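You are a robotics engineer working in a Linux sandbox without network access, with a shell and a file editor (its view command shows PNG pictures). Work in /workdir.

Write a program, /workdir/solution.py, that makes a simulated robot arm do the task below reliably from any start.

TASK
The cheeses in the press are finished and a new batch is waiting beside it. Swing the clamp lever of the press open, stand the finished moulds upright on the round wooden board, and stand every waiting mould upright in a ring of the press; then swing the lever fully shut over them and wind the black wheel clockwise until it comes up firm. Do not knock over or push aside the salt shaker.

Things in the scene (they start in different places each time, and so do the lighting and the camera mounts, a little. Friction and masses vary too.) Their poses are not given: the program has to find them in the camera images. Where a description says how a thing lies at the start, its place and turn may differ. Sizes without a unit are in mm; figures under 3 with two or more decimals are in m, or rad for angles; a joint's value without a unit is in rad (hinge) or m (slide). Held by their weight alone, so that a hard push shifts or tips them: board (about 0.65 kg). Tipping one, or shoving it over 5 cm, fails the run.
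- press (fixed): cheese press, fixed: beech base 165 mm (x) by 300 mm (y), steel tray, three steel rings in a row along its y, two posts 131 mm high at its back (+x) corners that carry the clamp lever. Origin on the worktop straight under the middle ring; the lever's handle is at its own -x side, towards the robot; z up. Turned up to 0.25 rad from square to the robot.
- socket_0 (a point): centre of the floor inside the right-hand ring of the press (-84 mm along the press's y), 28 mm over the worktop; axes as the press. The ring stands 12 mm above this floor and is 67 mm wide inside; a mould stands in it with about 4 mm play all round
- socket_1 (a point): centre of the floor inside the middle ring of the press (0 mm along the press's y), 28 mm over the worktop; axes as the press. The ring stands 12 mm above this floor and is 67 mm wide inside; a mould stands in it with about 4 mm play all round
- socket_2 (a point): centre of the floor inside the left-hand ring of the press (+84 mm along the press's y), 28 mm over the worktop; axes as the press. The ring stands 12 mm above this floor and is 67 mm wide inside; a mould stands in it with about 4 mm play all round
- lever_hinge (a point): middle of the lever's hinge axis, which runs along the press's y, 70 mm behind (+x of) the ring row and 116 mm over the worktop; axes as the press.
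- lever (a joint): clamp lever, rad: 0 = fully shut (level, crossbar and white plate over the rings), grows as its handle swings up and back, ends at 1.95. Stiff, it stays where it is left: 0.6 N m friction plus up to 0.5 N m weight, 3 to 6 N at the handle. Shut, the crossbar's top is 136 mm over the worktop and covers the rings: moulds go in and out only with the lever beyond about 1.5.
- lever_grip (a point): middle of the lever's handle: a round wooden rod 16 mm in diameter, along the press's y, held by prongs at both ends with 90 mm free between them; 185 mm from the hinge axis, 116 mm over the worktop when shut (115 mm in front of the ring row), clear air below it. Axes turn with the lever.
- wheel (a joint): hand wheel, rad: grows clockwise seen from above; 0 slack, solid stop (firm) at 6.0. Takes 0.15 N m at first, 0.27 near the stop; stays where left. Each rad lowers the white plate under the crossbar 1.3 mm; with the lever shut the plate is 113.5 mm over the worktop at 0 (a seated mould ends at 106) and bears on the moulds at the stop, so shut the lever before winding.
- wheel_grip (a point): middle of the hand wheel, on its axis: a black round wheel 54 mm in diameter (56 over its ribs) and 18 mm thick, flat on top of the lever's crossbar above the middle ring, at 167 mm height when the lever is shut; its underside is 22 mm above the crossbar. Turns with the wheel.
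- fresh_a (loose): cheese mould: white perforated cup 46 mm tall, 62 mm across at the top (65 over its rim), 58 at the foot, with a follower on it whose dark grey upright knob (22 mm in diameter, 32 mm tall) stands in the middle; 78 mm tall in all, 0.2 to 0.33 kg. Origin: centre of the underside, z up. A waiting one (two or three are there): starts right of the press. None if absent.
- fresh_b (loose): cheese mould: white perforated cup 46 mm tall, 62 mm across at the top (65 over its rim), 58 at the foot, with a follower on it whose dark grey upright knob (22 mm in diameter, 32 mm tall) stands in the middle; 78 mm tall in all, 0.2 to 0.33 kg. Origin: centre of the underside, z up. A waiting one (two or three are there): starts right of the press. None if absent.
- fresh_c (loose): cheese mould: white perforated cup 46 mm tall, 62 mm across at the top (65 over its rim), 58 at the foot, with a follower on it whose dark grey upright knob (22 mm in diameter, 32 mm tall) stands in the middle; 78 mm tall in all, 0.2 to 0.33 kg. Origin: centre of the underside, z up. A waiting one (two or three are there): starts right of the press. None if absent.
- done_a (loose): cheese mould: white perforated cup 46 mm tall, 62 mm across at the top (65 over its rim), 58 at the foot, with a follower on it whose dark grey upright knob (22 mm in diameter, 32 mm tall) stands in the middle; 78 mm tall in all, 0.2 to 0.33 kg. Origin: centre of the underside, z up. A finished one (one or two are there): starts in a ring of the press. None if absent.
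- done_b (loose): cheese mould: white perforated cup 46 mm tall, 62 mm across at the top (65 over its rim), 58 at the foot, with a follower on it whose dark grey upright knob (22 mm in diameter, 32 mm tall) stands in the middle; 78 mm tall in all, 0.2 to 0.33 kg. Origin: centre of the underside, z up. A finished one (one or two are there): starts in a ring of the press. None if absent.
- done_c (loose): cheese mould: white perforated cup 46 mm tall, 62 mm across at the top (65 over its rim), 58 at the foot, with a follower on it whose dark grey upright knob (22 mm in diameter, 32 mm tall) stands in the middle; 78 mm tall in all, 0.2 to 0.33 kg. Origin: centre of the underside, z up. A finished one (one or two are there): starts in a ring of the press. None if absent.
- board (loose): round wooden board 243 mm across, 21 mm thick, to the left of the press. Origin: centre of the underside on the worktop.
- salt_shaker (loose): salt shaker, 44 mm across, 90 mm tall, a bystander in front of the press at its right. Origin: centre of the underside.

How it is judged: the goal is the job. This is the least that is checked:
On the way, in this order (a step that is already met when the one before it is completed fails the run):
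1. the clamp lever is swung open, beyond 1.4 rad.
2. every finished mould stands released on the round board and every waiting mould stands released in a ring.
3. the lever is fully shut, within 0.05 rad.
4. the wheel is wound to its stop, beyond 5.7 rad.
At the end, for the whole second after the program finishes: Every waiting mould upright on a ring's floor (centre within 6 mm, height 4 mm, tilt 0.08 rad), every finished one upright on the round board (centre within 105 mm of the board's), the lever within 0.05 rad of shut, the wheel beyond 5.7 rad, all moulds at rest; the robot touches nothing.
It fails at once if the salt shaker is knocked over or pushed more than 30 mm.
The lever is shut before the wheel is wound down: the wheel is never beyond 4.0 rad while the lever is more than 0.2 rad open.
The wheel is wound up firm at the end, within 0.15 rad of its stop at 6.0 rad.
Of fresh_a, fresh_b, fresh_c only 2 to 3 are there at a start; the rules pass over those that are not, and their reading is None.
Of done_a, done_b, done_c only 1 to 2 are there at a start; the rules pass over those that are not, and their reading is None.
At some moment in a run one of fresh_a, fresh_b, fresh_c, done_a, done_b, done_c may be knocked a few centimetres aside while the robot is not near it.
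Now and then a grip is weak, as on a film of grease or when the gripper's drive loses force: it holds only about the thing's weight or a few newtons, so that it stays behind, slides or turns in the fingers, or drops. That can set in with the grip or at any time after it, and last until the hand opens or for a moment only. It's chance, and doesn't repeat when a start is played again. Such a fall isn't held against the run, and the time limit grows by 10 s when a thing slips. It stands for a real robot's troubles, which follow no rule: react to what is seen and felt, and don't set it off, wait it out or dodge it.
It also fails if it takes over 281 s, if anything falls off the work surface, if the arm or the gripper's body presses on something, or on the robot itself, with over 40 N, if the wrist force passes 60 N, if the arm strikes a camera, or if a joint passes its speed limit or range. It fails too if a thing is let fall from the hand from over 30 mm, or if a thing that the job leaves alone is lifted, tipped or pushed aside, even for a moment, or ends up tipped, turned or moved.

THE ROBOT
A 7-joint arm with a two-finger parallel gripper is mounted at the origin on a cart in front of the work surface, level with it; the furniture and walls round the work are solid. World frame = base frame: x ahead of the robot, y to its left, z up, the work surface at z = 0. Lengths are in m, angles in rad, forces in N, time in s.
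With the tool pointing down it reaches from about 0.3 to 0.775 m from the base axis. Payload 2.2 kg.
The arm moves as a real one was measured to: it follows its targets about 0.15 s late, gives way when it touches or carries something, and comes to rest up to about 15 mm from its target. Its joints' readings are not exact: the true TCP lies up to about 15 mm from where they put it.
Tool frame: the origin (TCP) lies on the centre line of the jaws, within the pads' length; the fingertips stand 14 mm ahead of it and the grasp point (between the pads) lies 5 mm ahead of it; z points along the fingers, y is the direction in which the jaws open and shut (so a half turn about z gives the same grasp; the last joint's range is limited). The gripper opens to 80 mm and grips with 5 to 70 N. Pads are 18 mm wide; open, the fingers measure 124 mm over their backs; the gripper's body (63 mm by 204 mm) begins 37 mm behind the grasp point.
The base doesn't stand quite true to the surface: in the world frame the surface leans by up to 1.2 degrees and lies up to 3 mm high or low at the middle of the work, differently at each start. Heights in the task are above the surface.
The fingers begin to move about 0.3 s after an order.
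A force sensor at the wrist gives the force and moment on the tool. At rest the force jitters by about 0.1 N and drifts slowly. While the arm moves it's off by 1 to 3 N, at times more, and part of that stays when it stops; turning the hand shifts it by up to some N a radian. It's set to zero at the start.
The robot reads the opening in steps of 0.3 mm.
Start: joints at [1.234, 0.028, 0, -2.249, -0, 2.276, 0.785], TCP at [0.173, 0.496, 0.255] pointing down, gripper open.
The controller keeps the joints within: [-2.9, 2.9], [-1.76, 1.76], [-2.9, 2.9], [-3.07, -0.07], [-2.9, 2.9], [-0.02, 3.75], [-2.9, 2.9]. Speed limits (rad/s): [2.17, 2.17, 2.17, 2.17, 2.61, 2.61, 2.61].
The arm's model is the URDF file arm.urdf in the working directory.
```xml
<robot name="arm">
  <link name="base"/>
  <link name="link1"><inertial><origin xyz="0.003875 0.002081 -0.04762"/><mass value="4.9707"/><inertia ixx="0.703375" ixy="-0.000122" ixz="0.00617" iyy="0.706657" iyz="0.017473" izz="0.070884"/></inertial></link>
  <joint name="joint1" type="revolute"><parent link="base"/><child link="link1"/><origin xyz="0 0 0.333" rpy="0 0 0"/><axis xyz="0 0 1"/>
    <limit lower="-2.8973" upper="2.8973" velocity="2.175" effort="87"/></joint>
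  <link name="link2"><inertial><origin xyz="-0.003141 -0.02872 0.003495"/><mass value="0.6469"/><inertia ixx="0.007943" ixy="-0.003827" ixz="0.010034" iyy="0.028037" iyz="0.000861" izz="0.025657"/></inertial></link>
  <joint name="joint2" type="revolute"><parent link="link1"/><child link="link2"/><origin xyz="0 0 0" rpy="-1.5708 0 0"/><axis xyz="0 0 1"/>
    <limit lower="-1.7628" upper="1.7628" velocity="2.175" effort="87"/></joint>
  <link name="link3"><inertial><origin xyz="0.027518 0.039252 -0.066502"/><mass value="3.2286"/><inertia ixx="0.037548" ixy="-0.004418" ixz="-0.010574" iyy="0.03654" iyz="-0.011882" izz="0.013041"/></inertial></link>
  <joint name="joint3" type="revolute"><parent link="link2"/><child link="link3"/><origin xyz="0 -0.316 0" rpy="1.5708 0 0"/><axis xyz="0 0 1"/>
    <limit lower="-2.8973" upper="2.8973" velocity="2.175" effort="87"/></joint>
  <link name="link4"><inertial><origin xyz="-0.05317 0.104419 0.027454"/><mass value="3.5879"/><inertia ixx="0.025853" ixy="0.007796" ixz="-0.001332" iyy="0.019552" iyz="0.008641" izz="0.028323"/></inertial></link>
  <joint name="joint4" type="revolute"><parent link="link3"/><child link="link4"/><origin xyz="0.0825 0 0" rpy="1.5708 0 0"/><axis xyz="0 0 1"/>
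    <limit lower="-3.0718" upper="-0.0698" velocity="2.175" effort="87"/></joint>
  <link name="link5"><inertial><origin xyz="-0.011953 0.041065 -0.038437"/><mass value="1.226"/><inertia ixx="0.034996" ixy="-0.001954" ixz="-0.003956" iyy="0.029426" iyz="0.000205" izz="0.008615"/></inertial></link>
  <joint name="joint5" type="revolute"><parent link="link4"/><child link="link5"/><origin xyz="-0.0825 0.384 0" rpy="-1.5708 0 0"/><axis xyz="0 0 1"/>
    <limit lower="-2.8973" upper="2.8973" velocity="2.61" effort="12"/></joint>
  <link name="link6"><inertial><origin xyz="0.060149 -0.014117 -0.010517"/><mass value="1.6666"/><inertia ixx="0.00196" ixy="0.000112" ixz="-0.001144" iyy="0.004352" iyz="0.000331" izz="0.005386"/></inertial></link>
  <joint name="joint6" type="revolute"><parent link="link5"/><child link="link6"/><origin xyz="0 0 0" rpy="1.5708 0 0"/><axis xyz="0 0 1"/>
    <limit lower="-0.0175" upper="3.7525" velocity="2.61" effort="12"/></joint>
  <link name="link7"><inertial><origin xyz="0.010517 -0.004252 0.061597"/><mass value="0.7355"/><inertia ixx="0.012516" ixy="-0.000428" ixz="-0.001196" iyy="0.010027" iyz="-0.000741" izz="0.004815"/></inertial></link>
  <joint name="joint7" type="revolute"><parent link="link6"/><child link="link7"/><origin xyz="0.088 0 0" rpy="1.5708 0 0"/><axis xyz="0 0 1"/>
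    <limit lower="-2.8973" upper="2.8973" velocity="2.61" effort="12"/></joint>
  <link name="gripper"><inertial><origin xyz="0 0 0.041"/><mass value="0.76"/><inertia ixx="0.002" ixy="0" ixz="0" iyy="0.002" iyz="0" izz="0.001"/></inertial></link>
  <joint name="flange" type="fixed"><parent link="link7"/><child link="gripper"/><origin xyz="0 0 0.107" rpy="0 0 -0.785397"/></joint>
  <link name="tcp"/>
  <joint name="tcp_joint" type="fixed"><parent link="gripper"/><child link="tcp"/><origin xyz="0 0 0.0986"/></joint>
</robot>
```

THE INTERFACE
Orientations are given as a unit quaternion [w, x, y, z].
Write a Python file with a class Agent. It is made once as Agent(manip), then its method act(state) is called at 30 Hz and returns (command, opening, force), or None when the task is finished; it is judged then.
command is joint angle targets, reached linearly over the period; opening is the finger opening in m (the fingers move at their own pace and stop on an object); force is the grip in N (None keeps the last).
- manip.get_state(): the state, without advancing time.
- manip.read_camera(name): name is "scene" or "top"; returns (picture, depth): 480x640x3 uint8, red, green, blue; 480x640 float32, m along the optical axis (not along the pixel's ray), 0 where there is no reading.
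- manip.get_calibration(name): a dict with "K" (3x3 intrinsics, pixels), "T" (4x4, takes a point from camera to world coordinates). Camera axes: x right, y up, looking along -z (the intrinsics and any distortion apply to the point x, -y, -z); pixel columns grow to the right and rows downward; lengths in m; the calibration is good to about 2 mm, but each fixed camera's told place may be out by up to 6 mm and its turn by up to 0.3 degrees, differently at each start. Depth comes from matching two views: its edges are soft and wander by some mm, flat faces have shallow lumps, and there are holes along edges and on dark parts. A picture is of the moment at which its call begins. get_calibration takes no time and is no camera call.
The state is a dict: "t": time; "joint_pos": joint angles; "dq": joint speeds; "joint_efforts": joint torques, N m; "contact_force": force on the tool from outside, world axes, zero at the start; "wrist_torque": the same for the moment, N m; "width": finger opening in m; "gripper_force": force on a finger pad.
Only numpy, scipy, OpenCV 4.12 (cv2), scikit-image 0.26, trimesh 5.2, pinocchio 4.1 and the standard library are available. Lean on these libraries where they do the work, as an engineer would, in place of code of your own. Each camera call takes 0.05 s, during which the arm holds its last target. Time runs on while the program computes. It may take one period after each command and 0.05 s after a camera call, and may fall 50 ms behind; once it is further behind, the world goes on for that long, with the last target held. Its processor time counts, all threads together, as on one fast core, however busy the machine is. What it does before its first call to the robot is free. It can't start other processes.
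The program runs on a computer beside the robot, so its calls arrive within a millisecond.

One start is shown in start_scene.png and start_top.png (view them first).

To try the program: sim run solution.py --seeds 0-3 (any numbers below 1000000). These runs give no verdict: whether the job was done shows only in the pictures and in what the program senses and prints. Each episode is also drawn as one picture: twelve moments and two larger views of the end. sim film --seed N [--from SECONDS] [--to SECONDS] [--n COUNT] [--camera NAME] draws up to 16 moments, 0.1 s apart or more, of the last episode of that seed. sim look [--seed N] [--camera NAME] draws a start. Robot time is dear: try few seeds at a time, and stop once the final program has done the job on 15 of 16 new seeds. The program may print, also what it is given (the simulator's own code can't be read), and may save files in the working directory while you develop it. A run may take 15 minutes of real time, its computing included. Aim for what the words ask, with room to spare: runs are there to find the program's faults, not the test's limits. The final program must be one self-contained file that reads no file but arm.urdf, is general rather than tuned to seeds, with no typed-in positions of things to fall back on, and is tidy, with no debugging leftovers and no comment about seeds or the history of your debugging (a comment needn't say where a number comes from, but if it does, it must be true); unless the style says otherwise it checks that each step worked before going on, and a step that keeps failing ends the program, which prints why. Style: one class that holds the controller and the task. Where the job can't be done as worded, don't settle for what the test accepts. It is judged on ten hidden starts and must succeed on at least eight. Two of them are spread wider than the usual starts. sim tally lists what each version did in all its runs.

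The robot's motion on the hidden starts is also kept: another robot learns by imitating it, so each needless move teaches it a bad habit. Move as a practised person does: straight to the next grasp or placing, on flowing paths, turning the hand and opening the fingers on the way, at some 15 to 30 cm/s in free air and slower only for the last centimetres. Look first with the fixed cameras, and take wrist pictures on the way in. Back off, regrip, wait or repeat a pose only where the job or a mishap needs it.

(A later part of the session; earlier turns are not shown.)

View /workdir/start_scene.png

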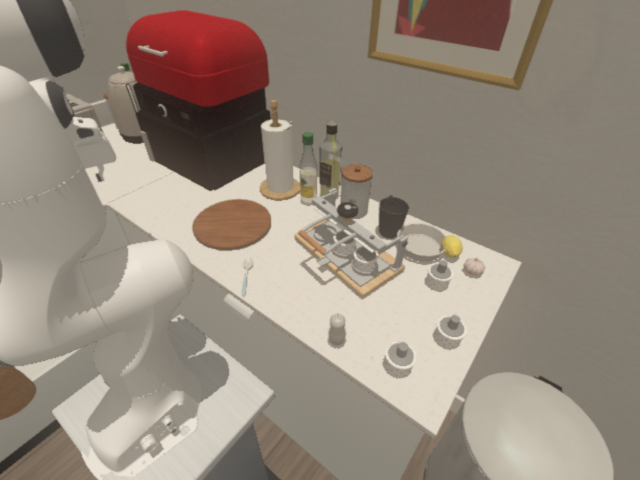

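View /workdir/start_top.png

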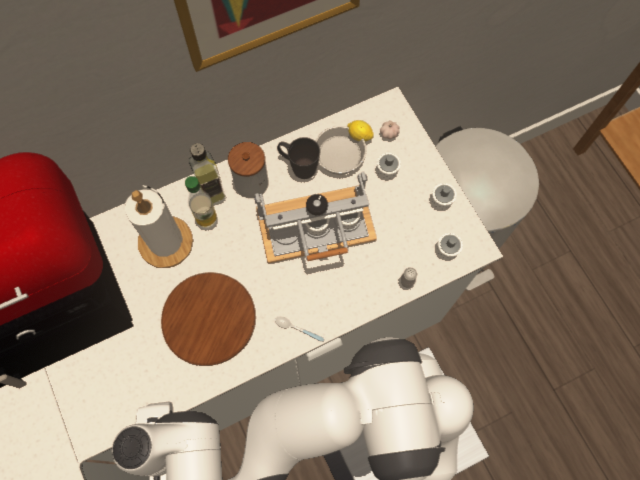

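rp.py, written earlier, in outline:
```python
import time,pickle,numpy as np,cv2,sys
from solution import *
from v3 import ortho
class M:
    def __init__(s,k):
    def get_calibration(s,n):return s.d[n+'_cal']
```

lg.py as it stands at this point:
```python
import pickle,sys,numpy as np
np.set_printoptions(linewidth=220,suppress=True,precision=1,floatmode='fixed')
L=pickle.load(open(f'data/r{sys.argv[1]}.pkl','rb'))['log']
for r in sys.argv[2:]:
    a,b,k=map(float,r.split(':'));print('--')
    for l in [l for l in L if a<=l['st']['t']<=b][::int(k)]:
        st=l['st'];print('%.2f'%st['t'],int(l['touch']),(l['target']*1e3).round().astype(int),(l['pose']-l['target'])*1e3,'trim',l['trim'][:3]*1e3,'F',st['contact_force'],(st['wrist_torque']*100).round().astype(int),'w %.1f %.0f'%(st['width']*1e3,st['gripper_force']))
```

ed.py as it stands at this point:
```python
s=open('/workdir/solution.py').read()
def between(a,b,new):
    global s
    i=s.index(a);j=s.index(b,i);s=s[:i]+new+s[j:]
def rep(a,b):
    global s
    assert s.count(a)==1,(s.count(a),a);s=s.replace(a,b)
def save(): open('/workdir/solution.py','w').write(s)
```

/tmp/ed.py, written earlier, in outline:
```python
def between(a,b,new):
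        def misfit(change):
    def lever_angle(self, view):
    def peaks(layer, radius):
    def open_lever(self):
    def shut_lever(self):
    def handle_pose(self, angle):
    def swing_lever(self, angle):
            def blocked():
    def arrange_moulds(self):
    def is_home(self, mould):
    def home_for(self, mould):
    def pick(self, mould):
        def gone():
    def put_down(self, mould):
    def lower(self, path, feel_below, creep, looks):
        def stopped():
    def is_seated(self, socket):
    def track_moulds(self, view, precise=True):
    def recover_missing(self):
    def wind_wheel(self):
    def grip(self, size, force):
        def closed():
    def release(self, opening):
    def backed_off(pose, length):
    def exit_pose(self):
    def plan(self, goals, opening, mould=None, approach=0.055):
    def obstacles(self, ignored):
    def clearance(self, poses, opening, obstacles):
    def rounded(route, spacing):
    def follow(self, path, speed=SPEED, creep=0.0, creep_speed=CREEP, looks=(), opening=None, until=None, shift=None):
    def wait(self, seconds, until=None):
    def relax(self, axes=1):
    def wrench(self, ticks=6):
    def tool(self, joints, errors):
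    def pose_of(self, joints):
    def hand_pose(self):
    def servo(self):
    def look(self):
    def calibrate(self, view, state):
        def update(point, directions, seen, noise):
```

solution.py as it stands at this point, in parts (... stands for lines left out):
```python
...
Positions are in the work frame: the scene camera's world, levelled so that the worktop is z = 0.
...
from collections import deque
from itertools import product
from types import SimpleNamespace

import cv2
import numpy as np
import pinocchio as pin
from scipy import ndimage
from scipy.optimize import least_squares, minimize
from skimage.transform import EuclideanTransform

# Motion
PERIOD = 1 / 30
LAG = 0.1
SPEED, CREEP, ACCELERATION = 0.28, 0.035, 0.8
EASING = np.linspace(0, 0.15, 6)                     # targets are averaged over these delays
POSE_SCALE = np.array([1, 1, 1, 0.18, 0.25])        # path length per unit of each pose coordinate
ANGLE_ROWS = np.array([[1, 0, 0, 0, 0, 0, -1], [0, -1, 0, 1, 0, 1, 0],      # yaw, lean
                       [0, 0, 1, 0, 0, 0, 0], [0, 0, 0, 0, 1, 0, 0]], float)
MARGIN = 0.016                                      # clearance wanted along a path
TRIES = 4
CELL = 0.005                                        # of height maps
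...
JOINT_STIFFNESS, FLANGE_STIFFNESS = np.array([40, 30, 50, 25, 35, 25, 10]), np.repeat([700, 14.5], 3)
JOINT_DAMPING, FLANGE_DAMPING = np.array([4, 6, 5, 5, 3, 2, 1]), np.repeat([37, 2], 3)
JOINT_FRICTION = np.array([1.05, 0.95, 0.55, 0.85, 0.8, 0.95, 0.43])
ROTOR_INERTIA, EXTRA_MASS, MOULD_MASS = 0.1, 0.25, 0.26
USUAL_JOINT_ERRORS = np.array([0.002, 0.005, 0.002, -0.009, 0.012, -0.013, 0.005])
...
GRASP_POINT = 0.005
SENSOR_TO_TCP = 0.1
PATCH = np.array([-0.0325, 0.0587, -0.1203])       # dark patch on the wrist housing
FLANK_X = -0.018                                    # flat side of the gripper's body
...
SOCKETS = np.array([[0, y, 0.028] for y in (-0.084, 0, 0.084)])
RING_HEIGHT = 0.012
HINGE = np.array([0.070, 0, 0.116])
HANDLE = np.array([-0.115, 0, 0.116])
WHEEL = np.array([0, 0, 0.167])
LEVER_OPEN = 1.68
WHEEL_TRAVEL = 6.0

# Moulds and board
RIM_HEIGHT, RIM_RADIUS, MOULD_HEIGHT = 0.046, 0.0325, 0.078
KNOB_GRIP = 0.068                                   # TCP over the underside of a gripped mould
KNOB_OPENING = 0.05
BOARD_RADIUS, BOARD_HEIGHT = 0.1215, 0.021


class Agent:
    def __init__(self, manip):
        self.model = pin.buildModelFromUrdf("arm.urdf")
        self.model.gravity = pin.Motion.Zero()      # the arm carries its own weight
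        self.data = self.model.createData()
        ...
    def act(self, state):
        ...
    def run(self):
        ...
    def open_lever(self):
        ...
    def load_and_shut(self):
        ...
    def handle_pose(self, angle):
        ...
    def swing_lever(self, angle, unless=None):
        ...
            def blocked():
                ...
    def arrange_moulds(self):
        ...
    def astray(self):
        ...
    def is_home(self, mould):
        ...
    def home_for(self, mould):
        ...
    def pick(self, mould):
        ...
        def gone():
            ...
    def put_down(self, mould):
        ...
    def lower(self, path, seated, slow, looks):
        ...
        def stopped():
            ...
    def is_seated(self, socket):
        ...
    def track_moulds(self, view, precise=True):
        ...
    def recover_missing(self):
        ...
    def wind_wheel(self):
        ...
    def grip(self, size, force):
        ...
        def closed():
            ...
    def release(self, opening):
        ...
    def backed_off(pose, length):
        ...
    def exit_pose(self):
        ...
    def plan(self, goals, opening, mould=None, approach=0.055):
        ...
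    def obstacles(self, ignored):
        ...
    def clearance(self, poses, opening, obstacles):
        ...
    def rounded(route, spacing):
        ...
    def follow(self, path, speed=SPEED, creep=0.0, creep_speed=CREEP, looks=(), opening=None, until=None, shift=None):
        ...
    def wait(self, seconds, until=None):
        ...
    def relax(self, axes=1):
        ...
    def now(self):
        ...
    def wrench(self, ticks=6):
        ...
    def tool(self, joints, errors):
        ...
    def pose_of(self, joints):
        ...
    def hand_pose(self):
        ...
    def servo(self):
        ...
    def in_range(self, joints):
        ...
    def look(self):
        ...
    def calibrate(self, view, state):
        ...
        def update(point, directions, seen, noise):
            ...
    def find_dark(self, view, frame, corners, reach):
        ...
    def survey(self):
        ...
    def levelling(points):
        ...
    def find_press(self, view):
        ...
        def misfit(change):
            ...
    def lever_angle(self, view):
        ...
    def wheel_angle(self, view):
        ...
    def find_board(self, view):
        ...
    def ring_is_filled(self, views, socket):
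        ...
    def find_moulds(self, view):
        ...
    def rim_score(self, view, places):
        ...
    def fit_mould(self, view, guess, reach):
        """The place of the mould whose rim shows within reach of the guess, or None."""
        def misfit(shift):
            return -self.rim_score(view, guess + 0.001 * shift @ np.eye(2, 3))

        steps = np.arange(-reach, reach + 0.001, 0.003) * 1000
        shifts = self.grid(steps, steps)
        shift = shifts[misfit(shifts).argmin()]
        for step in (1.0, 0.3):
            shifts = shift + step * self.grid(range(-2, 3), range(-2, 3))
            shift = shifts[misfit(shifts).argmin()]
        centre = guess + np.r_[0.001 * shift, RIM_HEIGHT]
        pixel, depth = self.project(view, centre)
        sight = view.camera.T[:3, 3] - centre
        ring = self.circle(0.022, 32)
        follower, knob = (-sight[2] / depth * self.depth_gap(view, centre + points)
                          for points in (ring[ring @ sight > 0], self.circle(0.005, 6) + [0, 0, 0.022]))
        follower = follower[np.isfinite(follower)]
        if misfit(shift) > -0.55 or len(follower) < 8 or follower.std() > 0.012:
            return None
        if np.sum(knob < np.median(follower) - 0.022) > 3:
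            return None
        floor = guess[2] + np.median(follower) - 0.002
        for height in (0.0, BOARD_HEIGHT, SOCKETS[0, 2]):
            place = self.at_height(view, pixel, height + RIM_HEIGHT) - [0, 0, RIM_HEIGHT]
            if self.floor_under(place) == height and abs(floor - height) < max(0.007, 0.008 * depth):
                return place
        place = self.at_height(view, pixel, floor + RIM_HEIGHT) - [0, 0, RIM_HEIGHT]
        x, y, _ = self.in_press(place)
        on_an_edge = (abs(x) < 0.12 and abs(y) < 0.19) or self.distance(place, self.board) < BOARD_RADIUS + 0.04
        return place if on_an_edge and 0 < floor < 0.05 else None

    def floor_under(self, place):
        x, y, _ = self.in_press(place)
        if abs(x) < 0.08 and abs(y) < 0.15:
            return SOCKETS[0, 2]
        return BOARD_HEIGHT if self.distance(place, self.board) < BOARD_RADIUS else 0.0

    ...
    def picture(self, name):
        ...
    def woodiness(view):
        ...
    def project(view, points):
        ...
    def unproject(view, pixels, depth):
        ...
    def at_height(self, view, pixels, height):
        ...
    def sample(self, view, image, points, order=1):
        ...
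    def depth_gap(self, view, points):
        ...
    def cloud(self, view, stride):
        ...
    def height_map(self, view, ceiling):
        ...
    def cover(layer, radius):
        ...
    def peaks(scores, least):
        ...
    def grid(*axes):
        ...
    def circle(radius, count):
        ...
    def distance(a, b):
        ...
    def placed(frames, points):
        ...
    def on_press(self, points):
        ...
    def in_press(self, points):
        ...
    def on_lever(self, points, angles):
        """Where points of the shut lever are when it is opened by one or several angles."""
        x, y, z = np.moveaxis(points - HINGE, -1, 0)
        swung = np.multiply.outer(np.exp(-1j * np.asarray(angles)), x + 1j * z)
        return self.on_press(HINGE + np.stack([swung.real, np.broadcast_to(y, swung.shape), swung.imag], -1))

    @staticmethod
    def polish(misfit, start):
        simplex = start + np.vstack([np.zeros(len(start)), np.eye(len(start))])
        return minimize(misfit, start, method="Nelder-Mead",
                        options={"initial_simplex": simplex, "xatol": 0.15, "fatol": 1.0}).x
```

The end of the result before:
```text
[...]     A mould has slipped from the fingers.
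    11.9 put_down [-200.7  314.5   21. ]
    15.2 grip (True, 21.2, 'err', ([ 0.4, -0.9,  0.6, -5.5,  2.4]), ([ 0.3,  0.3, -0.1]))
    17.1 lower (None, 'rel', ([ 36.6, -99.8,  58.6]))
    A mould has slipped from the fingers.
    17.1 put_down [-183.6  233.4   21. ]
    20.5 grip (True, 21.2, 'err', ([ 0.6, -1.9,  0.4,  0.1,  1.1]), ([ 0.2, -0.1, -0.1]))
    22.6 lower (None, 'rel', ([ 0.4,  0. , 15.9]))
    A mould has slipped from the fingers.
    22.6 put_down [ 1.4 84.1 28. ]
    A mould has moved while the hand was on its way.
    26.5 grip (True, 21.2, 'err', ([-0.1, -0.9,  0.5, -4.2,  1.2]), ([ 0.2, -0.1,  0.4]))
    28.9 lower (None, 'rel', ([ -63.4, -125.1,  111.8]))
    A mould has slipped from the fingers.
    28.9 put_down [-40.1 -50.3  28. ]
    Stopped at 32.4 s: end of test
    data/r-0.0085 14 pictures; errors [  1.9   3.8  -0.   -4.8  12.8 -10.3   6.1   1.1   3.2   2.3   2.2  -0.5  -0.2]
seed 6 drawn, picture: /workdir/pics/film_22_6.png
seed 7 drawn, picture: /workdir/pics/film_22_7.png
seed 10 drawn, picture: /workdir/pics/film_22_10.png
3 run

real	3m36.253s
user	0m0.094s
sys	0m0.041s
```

```bash
cd /workdir; export OMP_NUM_THREADS=1 OPENBLAS_NUM_THREADS=1; cat > t6.py <<'E'
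from rp import *
T=[]
for k in sys.argv[1:]:
    m=M(k);a=Agent(m);a.survey();m.i=len(m.F)-2;R=[]
    for n in('scene','top'):
        v=a.picture(n);u=a.project(v,np.array([.48,0,.03]))[0].astype(int)-[160,90];I=cv2.resize(v.colour[u[1]:u[1]+200,u[0]:u[0]+330,::-1],None,fx=3,fy=3,interpolation=cv2.INTER_CUBIC)
        for p in a.find_moulds(v):
            print(k,n,a.in_press(p)*1e3);cv2.circle(I,tuple(((a.project(v,p+[0,0,.046])[0]-u+.5)*3).astype(int).tolist()),3,(0,0,255),-1)
        R.append(I)
    T.append(np.hstack(R))
cv2.imwrite('pics/a.png',np.vstack(T))
E
python3 t6.py -0.0122 -0.0349 -0.0085; python3 lg.py -0.0122 23:24.8:3 3.9:6.5:8
```

View /workdir/pics/a.png

```text
-0.0122 scene [-138.9  229.2   21.0]
-0.0122 scene [  45.8 -233.8    0.0]
-0.0122 top [-139.2  229.2   21.0]
-0.0122 top [  45.8 -235.2    0.0]
-0.0349 scene [-125.4  -74.7    0.0]
-0.0349 scene [ 3.4 84.4 28.0]
-0.0349 scene [-120.0  153.0    0.0]
-0.0349 scene [-99.4 237.3  21.0]
-0.0349 top [-124.7  -76.9    0.0]
-0.0349 top [-121.2  149.5    0.0]
-0.0349 top [-100.7  232.7   21.0]
-0.0349 top [ 1.7 80.9 28.0]
-0.0085 scene [ -99.0 -305.7   -0.0]
-0.0085 scene [ -51.9 -347.3    0.0]
-0.0085 scene [-124.7  220.4    0.0]
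-0.0085 top [-125.3  214.6    0.0]
-0.0085 top [ -52.3 -347.3    0.0]
-0.0085 top [ -99.9 -306.1    0.0]
--
23.01 0 [570  99 110 -60   0] [0.4 0.0 2.7 6.8 2.3] trim [-1.6  0.5 -0.4] F [ 0.2  0.1 -0.1] [ 0 -2  2] w 11.1 0
23.11 0 [570  99 110 -60   0] [0.5 0.1 2.0 6.8 3.0] trim [-1.7  0.5 -0.7] F [-0.7 -0.6 -0.4] [-4 10  2] w 2.0 0
23.21 0 [570  99 114 -60   0] [ 0.4  0.1 -2.1  6.8  2.8] trim [-1.8  0.5 -1.0] F [ 0.2 -0.9  0.2] [-4 -3  2] w 0.3 0
23.31 0 [570  99 125 -60   0] [ -0.4  -0.0 -12.4   6.8  -1.2] trim [-1.8  0.5 -1.0] F [-0.0 -0.5 -1.3] [-5 -1  2] w 0.3 0
23.41 0 [570  97 139 -60   0] [ -0.4   1.2 -19.0   6.8  -4.2] trim [-1.7  0.5 -0.7] F [-0.3 -0.6 -2.2] [-2 -2  2] w 6.7 0
23.51 0 [567  91 149 -60   0] [  2.4   6.9 -13.4   6.2  -3.5] trim [-1.7  0.4 -0.4] F [ 0.6  0.1 -0.2] [ 4 -5  3] w 16.1 0
23.61 0 [561  78 155 -60   0] [ 7.3 15.8 -5.1  2.2 -2.6] trim [-1.7  0.3 -0.3] F [1.4 0.0 1.8] [ 11 -12   2] w 26.2 0
23.71 0 [550  58 156 -60   0] [11.0 23.2 -0.8  0.3 -4.8] trim [-1.7  0.2 -0.4] F [0.1 0.3 0.7] [12 -3  0] w 36.0 0
23.81 0 [538  33 155 -60   0] [12.9 25.4  0.3 -0.6 -4.7] trim [-1.7  0.1 -0.4] F [0.4 0.7 0.8] [ 4 -8  1] w 46.0 0
23.91 0 [526   8 153 -60   0] [12.6 23.7 -0.9 -1.7 -4.2] trim [-1.8  0.2 -0.3] F [ 0.2 -0.2  0.4] [-6 -2  2] w 49.4 0
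24.01 0 [514 -17 150 -60   0] [12.4 23.2 -1.2 -2.4 -3.7] trim [-1.8  0.2 -0.2] F [ 1.9  0.4 -1.2] [-7 -3  2] w 50.1 0
24.11 0 [502 -42 148 -60   0] [12.9 24.6 -0.2 -2.2 -2.9] trim [-1.8  0.2 -0.1] F [ 1.6 -0.2 -1.1] [-3 -4  2] w 50.1 0
24.21 0 [489 -68 146 -60   0] [12.9 25.5  0.7 -1.9 -2.4] trim [-1.8  0.2 -0.1] F [-0.2 -0.7  0.2] [-2 -2  2] w 50.1 0
24.31 0 [477 -93 144 -60   0] [12.7 25.4  1.0 -2.0 -2.1] trim [-1.8  0.2 -0.1] F [ 0.7 -0.1  1.2] [-2 -3  2] w 50.1 0
24.41 0 [ 465 -118  142  -60    0] [12.4 24.9  1.0 -2.2 -1.9] trim [-1.8  0.2 -0.0] F [-0.7 -0.1  0.2] [-5 -1  2] w 50.1 0
24.51 0 [ 453 -143  140  -60    0] [12.2 24.6  0.9 -2.2 -1.7] trim [-1.8  0.2 -0.0] F [-0.1 -0.3 -0.7] [-4 -2  2] w 50.1 0
24.61 0 [ 440 -168  138  -60    0] [12.2 24.6  0.9 -2.2 -1.4] trim [-1.8  0.2  0.0] F [0.6 1.2 1.2] [-4 -2  1] w 50.1 0
24.71 0 [ 428 -193  136  -60    0] [12.2 24.6  1.0 -2.1 -1.1] trim [-1.8  0.3  0.0] F [-1.2 -0.3  0.4] [-4  0  3] w 50.1 0
--
3.92 1 [ 450   22  138 1511  437] [-0.1 -0.6 -1.6 -3.6 -2.1] trim [-1.7  0.2  0.7] F [ 2.4 -1.6 -4.4] [-46  51  -3] w 15.8 16
4.19 1 [ 453   21  153 1511  414] [ -2.6  -0.4 -15.3  -3.6  10.3] trim [-1.7  0.2  0.7] F [ 1.5 -2.0 -6.5] [-68  80 -10] w 15.8 16
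4.46 1 [ 466   21  194 1511  345] [ -9.8  -0.3 -24.3   0.5   2.6] trim [-1.7  0.2  0.7] F [-1.0 -0.5 -7.3] [-41 126   1] w 15.8 16
4.72 1 [ 489   19  232 1511  274] [-16.8  -0.3 -21.6   3.5   1.0] trim [-1.7  0.2  0.7] F [-5.8 -1.0 -4.0] [-33 187   3] w 15.8 16
4.99 1 [ 520   17  263 1511  204] [-22.8  -0.4 -16.3   3.9   0.6] trim [-1.7  0.2  0.7] F [-5.8 -2.1 -2.8] [-34 189   1] w 15.8 16
5.26 1 [ 558   15  286 1511  133] [-25.9  -0.6  -8.1   3.6   4.4] trim [-1.7  0.2  0.7] F [-8.4 -1.3 -0.1] [-37 197   1] w 15.8 16
5.53 1 [ 601   13  299 1511   62] [-27.0  -0.9   0.3   3.0   9.5] trim [-1.7  0.2  0.7] F [-7.0 -1.7  5.9] [-43 180   1] w 15.8 16
5.79 1 [ 643   10  302 1511    5] [-23.8  -1.3   8.2   2.1   3.5] trim [-1.7  0.2  0.7] F [-6.7 -2.8  7.9] [-55 145   3] w 15.8 16
6.06 1 [ 654   10  302 1511    0] [-2.3 -2.6  7.5 -0.6 -4.3] trim [-1.7  0.2  0.7] F [-2.5 -3.4  7.2] [-80  81   1] w 15.8 16
6.33 1 [ 654   10  302 1511    0] [-2.2 -2.6  7.5 -0.6 -4.5] trim [-1.7  0.2  0.7] F [-0.3 -3.2  5.0] [-78  24   0] w 15.8 16
```

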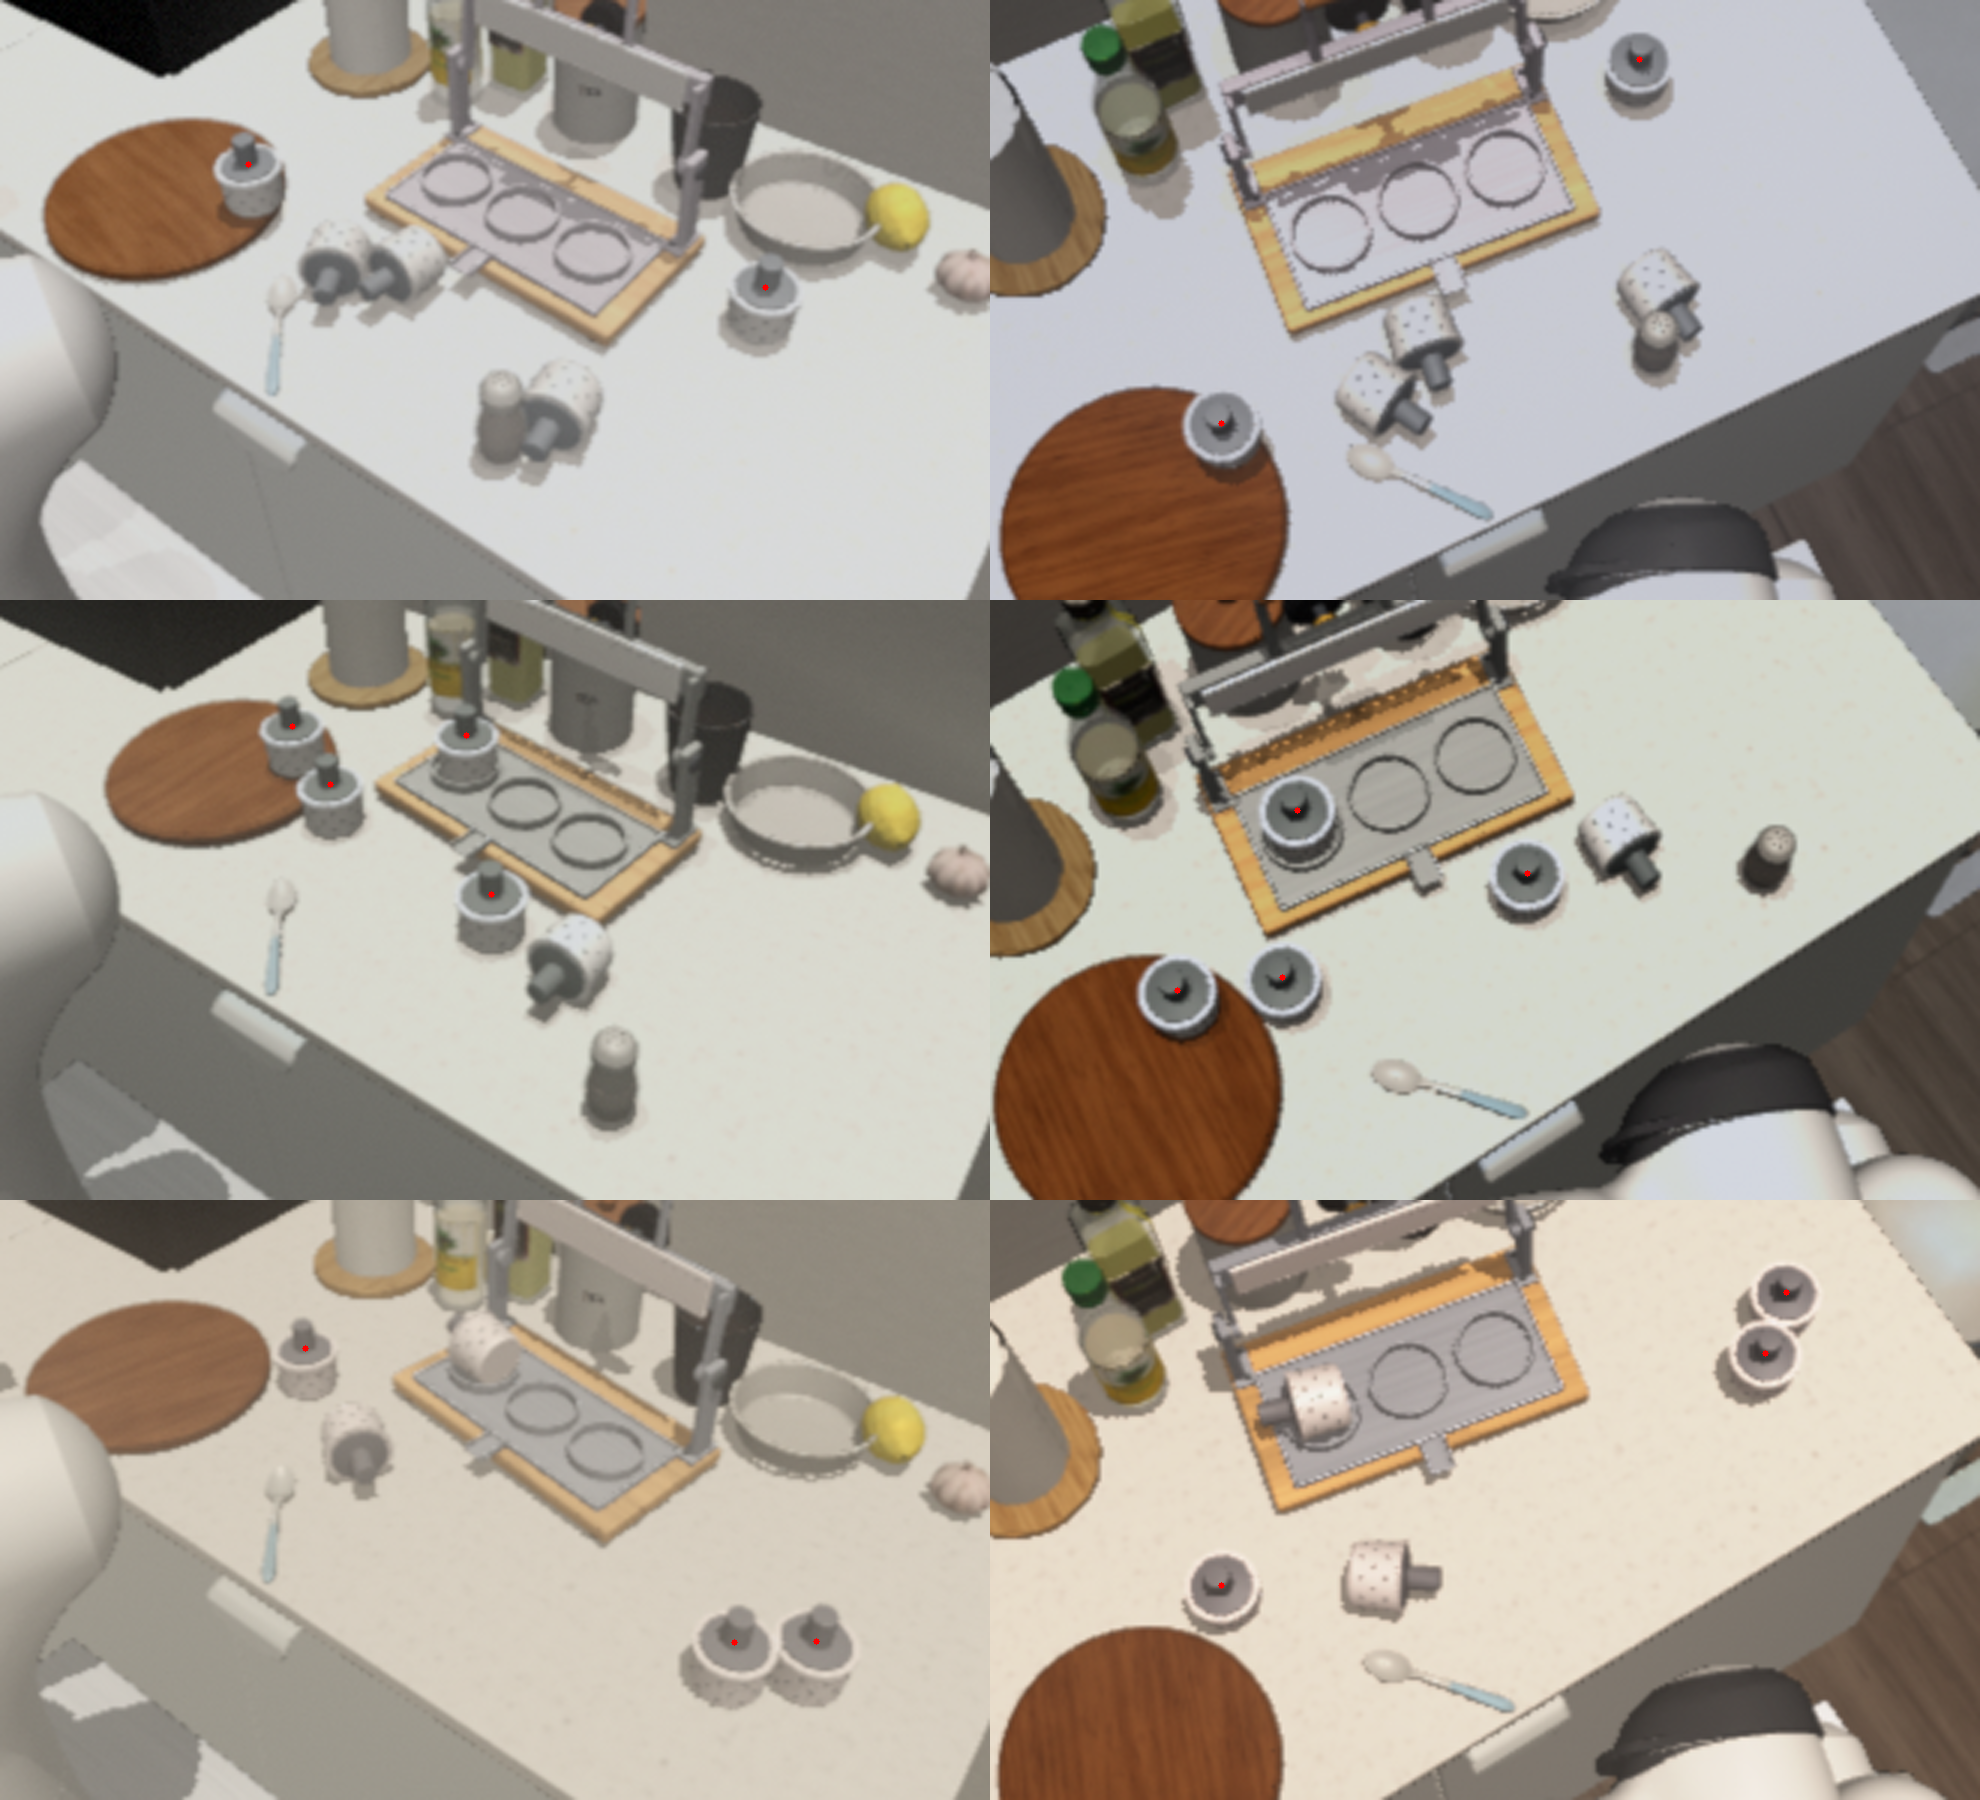

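```bash
cd /workdir; export OMP_NUM_THREADS=1 OPENBLAS_NUM_THREADS=1; python3 - <<'E'
from ed import *
between("    def floor_under","    # ------",'''    def find_toppled(self, views, near):
        """(place, axis) of a mould that lies or leans, from the unexplained points nearest to a spot."""
        points = np.vstack([self.cloud(view, 1) for view in views])
        points = points[(points[:, 2] < 0.115) & (points[:, 0] > 0.29) & (self.distance(points, near) < 0.4)]
        points = points[points[:, 2] > np.maximum(self.floor_under(points, 0.02) + 0.02, 0.028)]
        known = np.vstack([self.clutter, self.on_press(self.grid([0.07], [-0.138, 0.138], np.arange(0.04, 0.13, 0.01)))])
        points = points[KDTree(known).query(points)[0] > 0.018]
        for mould in self.moulds:
            points = points if mould.missing else points[self.distance(points, mould.place) > 0.039]
        crowd = KDTree(points).query_ball_point(points, 0.03, return_length=True)
        if crowd.max(initial=0) < 200:
            return None
        centre = points[crowd.argmax()]
        points = points[self.distance(points, centre) < 0.075]
        centre = np.r_[points[:, :2].mean(0), np.percentile(points[:, 2], 90) - 0.028]
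        points = points[::1 + len(points) // 150]
        skin = np.vstack([self.circle(0.026, 8) + [0, 0, z] for z in (-0.022, 0.014)]
                         + [self.circle(0.005, 3) + [0, 0, z] for z in (0.028, 0.036, 0.044)])

        def poses(change):
            return centre + 0.001 * change[..., :3], Rotation.from_euler("ZY", 0.03 * change[..., 3:]).as_matrix()

        def misfit(change):
            middle, axes = poses(change)
            local = (points - middle[..., None, :]) @ axes
            radius, height = np.hypot(local[..., 0], local[..., 1]), local[..., 2] + MOULD_MIDDLE
            outside = np.minimum(np.maximum(radius - 0.0305, np.abs(height - 0.023) - 0.023),
                                 np.maximum(radius - 0.011, np.abs(height - 0.062) - 0.016))
            cost = np.tanh((outside / 0.007) ** 2).mean(-1)
            for view in views:
                gaps = np.nan_to_num(self.depth_gap(view, middle[..., None, :] + skin @ np.swapaxes(axes, -1, -2)))
                knob = middle[..., None, :] + np.array([[0.032], [0.038], [0.044]]) * axes[..., None, :, 2]
                across = np.cross(axes[..., None, :, 2], knob - view.camera.T[:3, 3])
                across /= np.linalg.norm(across, axis=-1, keepdims=True)
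                darker = sum(np.tanh(3 * (self.sample(view, view.shade, knob + side * 0.015 * across)
                                          - self.sample(view, view.shade, knob + side * 0.007 * across))) for side in (-1, 1))
                cost = cost + 0.5 * np.clip(gaps / 0.02, 0, 1).mean(-1) - 0.05 * darker.mean(-1)
            return cost

        fits = []
        for tilt in (0.3, 0.9, 1.55):
            changes = self.grid([-7, 0, 7], [-7, 0, 7], [-8, 0] if tilt < 1 else [0], np.arange(16) * np.pi / 8 / 0.03, [tilt / 0.03])
            fits.append(self.polish(misfit, changes[misfit(changes).argmin()], 4))
        best = min(fits, key=misfit)
        middle, axes = poses(best)
        self.dbg = [misfit(f) for f in fits], crowd.max()
        return (middle - MOULD_MIDDLE * axes[:, 2], axes[:, 2]) if misfit(best) < 0.45 else None

    def floor_under(self, places, border=0.0):
        """Height of the press's tray, the board or the worktop under places."""
        x, y, _ = np.moveaxis(self.in_press(places), -1, 0)
        return np.select([(abs(x - 0.007) < 0.083 + border) & (abs(y) < 0.15 + border),
                          self.distance(places, self.board) < BOARD_RADIUS + border], [SOCKETS[0, 2], BOARD_HEIGHT], 0.0)

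''')
rep("def polish(misfit, start):","def polish(misfit, start, step=1):");rep("start + np.vstack([np.zeros","start + step * np.vstack([np.zeros");rep('"xatol": 0.15','"xatol": 0.15 * step')
rep("from skimage.transform import EuclideanTransform","from scipy.spatial import KDTree\nfrom scipy.spatial.transform import Rotation")
rep("KNOB_OPENING = 0.05\n","KNOB_OPENING = 0.05\nMOULD_MIDDLE = 0.027\n")
rep('''        x, y, _ = self.in_press(place)
        on_an_edge = (abs(x) < 0.12 and abs(y) < 0.19) or self.distance(place, self.board) < BOARD_RADIUS + 0.04
        return place if on_an_edge and 0 < floor < 0.05 else None''','''        return place if self.floor_under(place) > BOARD_HEIGHT and 0.028 < floor < 0.046 else None   # on a ring's edge''')
save()
E
cat > t7.py <<'E'
from rp import *
T=[]
for k,pts in (('-0.0122',[(1380,395),(1425,335),(1660,290),(1220,430)]),('-0.0349',[(1620,240),(1297,215)]),('-0.0085',[(1315,205),(1385,380)])):
    m=M(k);a=Agent(m);a.survey();m.i=len(m.F)-2;V=[a.picture('scene'),a.picture('top')];a.lever=1.68
    u=a.project(V[1],np.array([.48,0,.03]))[0].astype(int)-[160,90];G=[a.at_height(V[1],u+(np.array(p)-[990,0])/3,.04) for p in pts];U=a.find_moulds(V[1])
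    for g in G:
      a.moulds=[SimpleNamespace(place=p,missing=False) for p in U+G if a.distance(p,g)>.04]
      Is=[];us=[]
      for v in V:
        us.append(a.project(v,g)[0].astype(int)-30);u=us[-1];Is.append(cv2.resize(v.colour[u[1]:u[1]+60,u[0]:u[0]+60,::-1],None,fx=6,fy=6,interpolation=cv2.INTER_CUBIC))
      for W,col in((V,(0,0,255)),(V[:1],(255,0,0))):
        t=time.time();r=a.find_toppled(W,g);print(k,len(W),'%.2f'%(time.time()-t),np.array(a.dbg[0])*100,a.dbg[1],r and (r[0]*1e3,r[1]*100))
        if r:
          B=np.linalg.svd(r[1][None])[2][[1,2,0]];P=np.vstack([r[0]+a.circle(rr,14)@B+h*r[1] for rr,h in((.029,0),(.0325,.046),(.011,.078))])
          for v,I,u in zip(V,Is,us):
            for p in (a.project(v,P)[0]-u+.5)*6:cv2.circle(I,tuple(p.astype(int).tolist()),2 if len(W)==2 else 1,col,-1)
      T.append(np.hstack(Is))
cv2.imwrite('pics/a.png',np.vstack([np.hstack(T[i:i+2]) for i in range(0,8,2)]))
E
python3 t7.py
```

View /workdir/pics/a.png

```text
-0.0122 2 0.55 [43.1 33.3 11.3] 631 (array([437.0, 131.8,  28.0]), array([-86.8, -49.6,   0.5]))
-0.0122 1 0.29 [38.2 35.8 13.4] 299 (array([438.5, 132.0,  25.5]), array([-86.6, -49.3,   8.0]))
-0.0122 2 0.59 [46.4 37.3 24.9] 617 (array([473.1,  66.0,  30.0]), array([-99.9,   3.4,  -2.2]))
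-0.0122 1 0.30 [39.2 40.5 15.6] 281 (array([472.9,  64.3,  29.1]), array([-99.9,   3.3,   3.1]))
-0.0122 2 0.67 [35.1 31.9 21.1] 607 (array([ 415.6, -127.8,   31.8]), array([-93.3, -34.8,  -8.8]))
-0.0122 1 0.33 [36.6 21.3 13.0] 341 (array([ 420.0, -133.6,   26.7]), array([-97.8, -18.2,  10.0]))
-0.0122 2 0.63 [20.5 49.7 64.5] 589 (array([439.8, 255.0,  18.7]), array([-2.3, -4.7, 99.9]))
-0.0122 1 0.35 [ 6.7 28.8 39.4] 280 (array([443.9, 258.2,  24.0]), array([-10.4, -13.4,  98.6]))
-0.0349 2 0.51 [43.2 35.5 12.2] 693 (array([ 463.3, -121.1,   25.6]), array([-100.0,   -1.3,    0.9]))
-0.0349 1 0.37 [36.3 34.3  7.0] 345 (array([ 462.2, -122.4,   28.0]), array([-100.0,   -1.0,    2.3]))
-0.0349 2 0.62 [18.9 41.8 38.6] 579 (array([599.2, 104.4,  22.2]), array([  0.4,   1.6, 100.0]))
-0.0349 1 0.37 [ 9.9 14.7 14.9] 220 (array([594.1, 106.1,  28.9]), array([14.0,  1.9, 99.0]))
-0.0085 2 0.50 [48.2 44.9 25.9] 554 (array([602.3,  66.8,  58.2]), array([  7.6,  97.0, -23.3]))
-0.0085 1 0.27 [28.0 29.3  9.4] 231 (array([597.1,  70.6,  49.4]), array([26.3, 95.7, 12.5]))
-0.0085 2 0.46 [46.9 45.6 16.7] 631 (array([452.6, 139.1,  26.0]), array([-56.9, -82.2,   1.2]))
-0.0085 1 0.31 [37.1 31.4 11.3] 305 (array([454.0, 140.1,  28.7]), array([-57.4, -81.8,   1.7]))
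```

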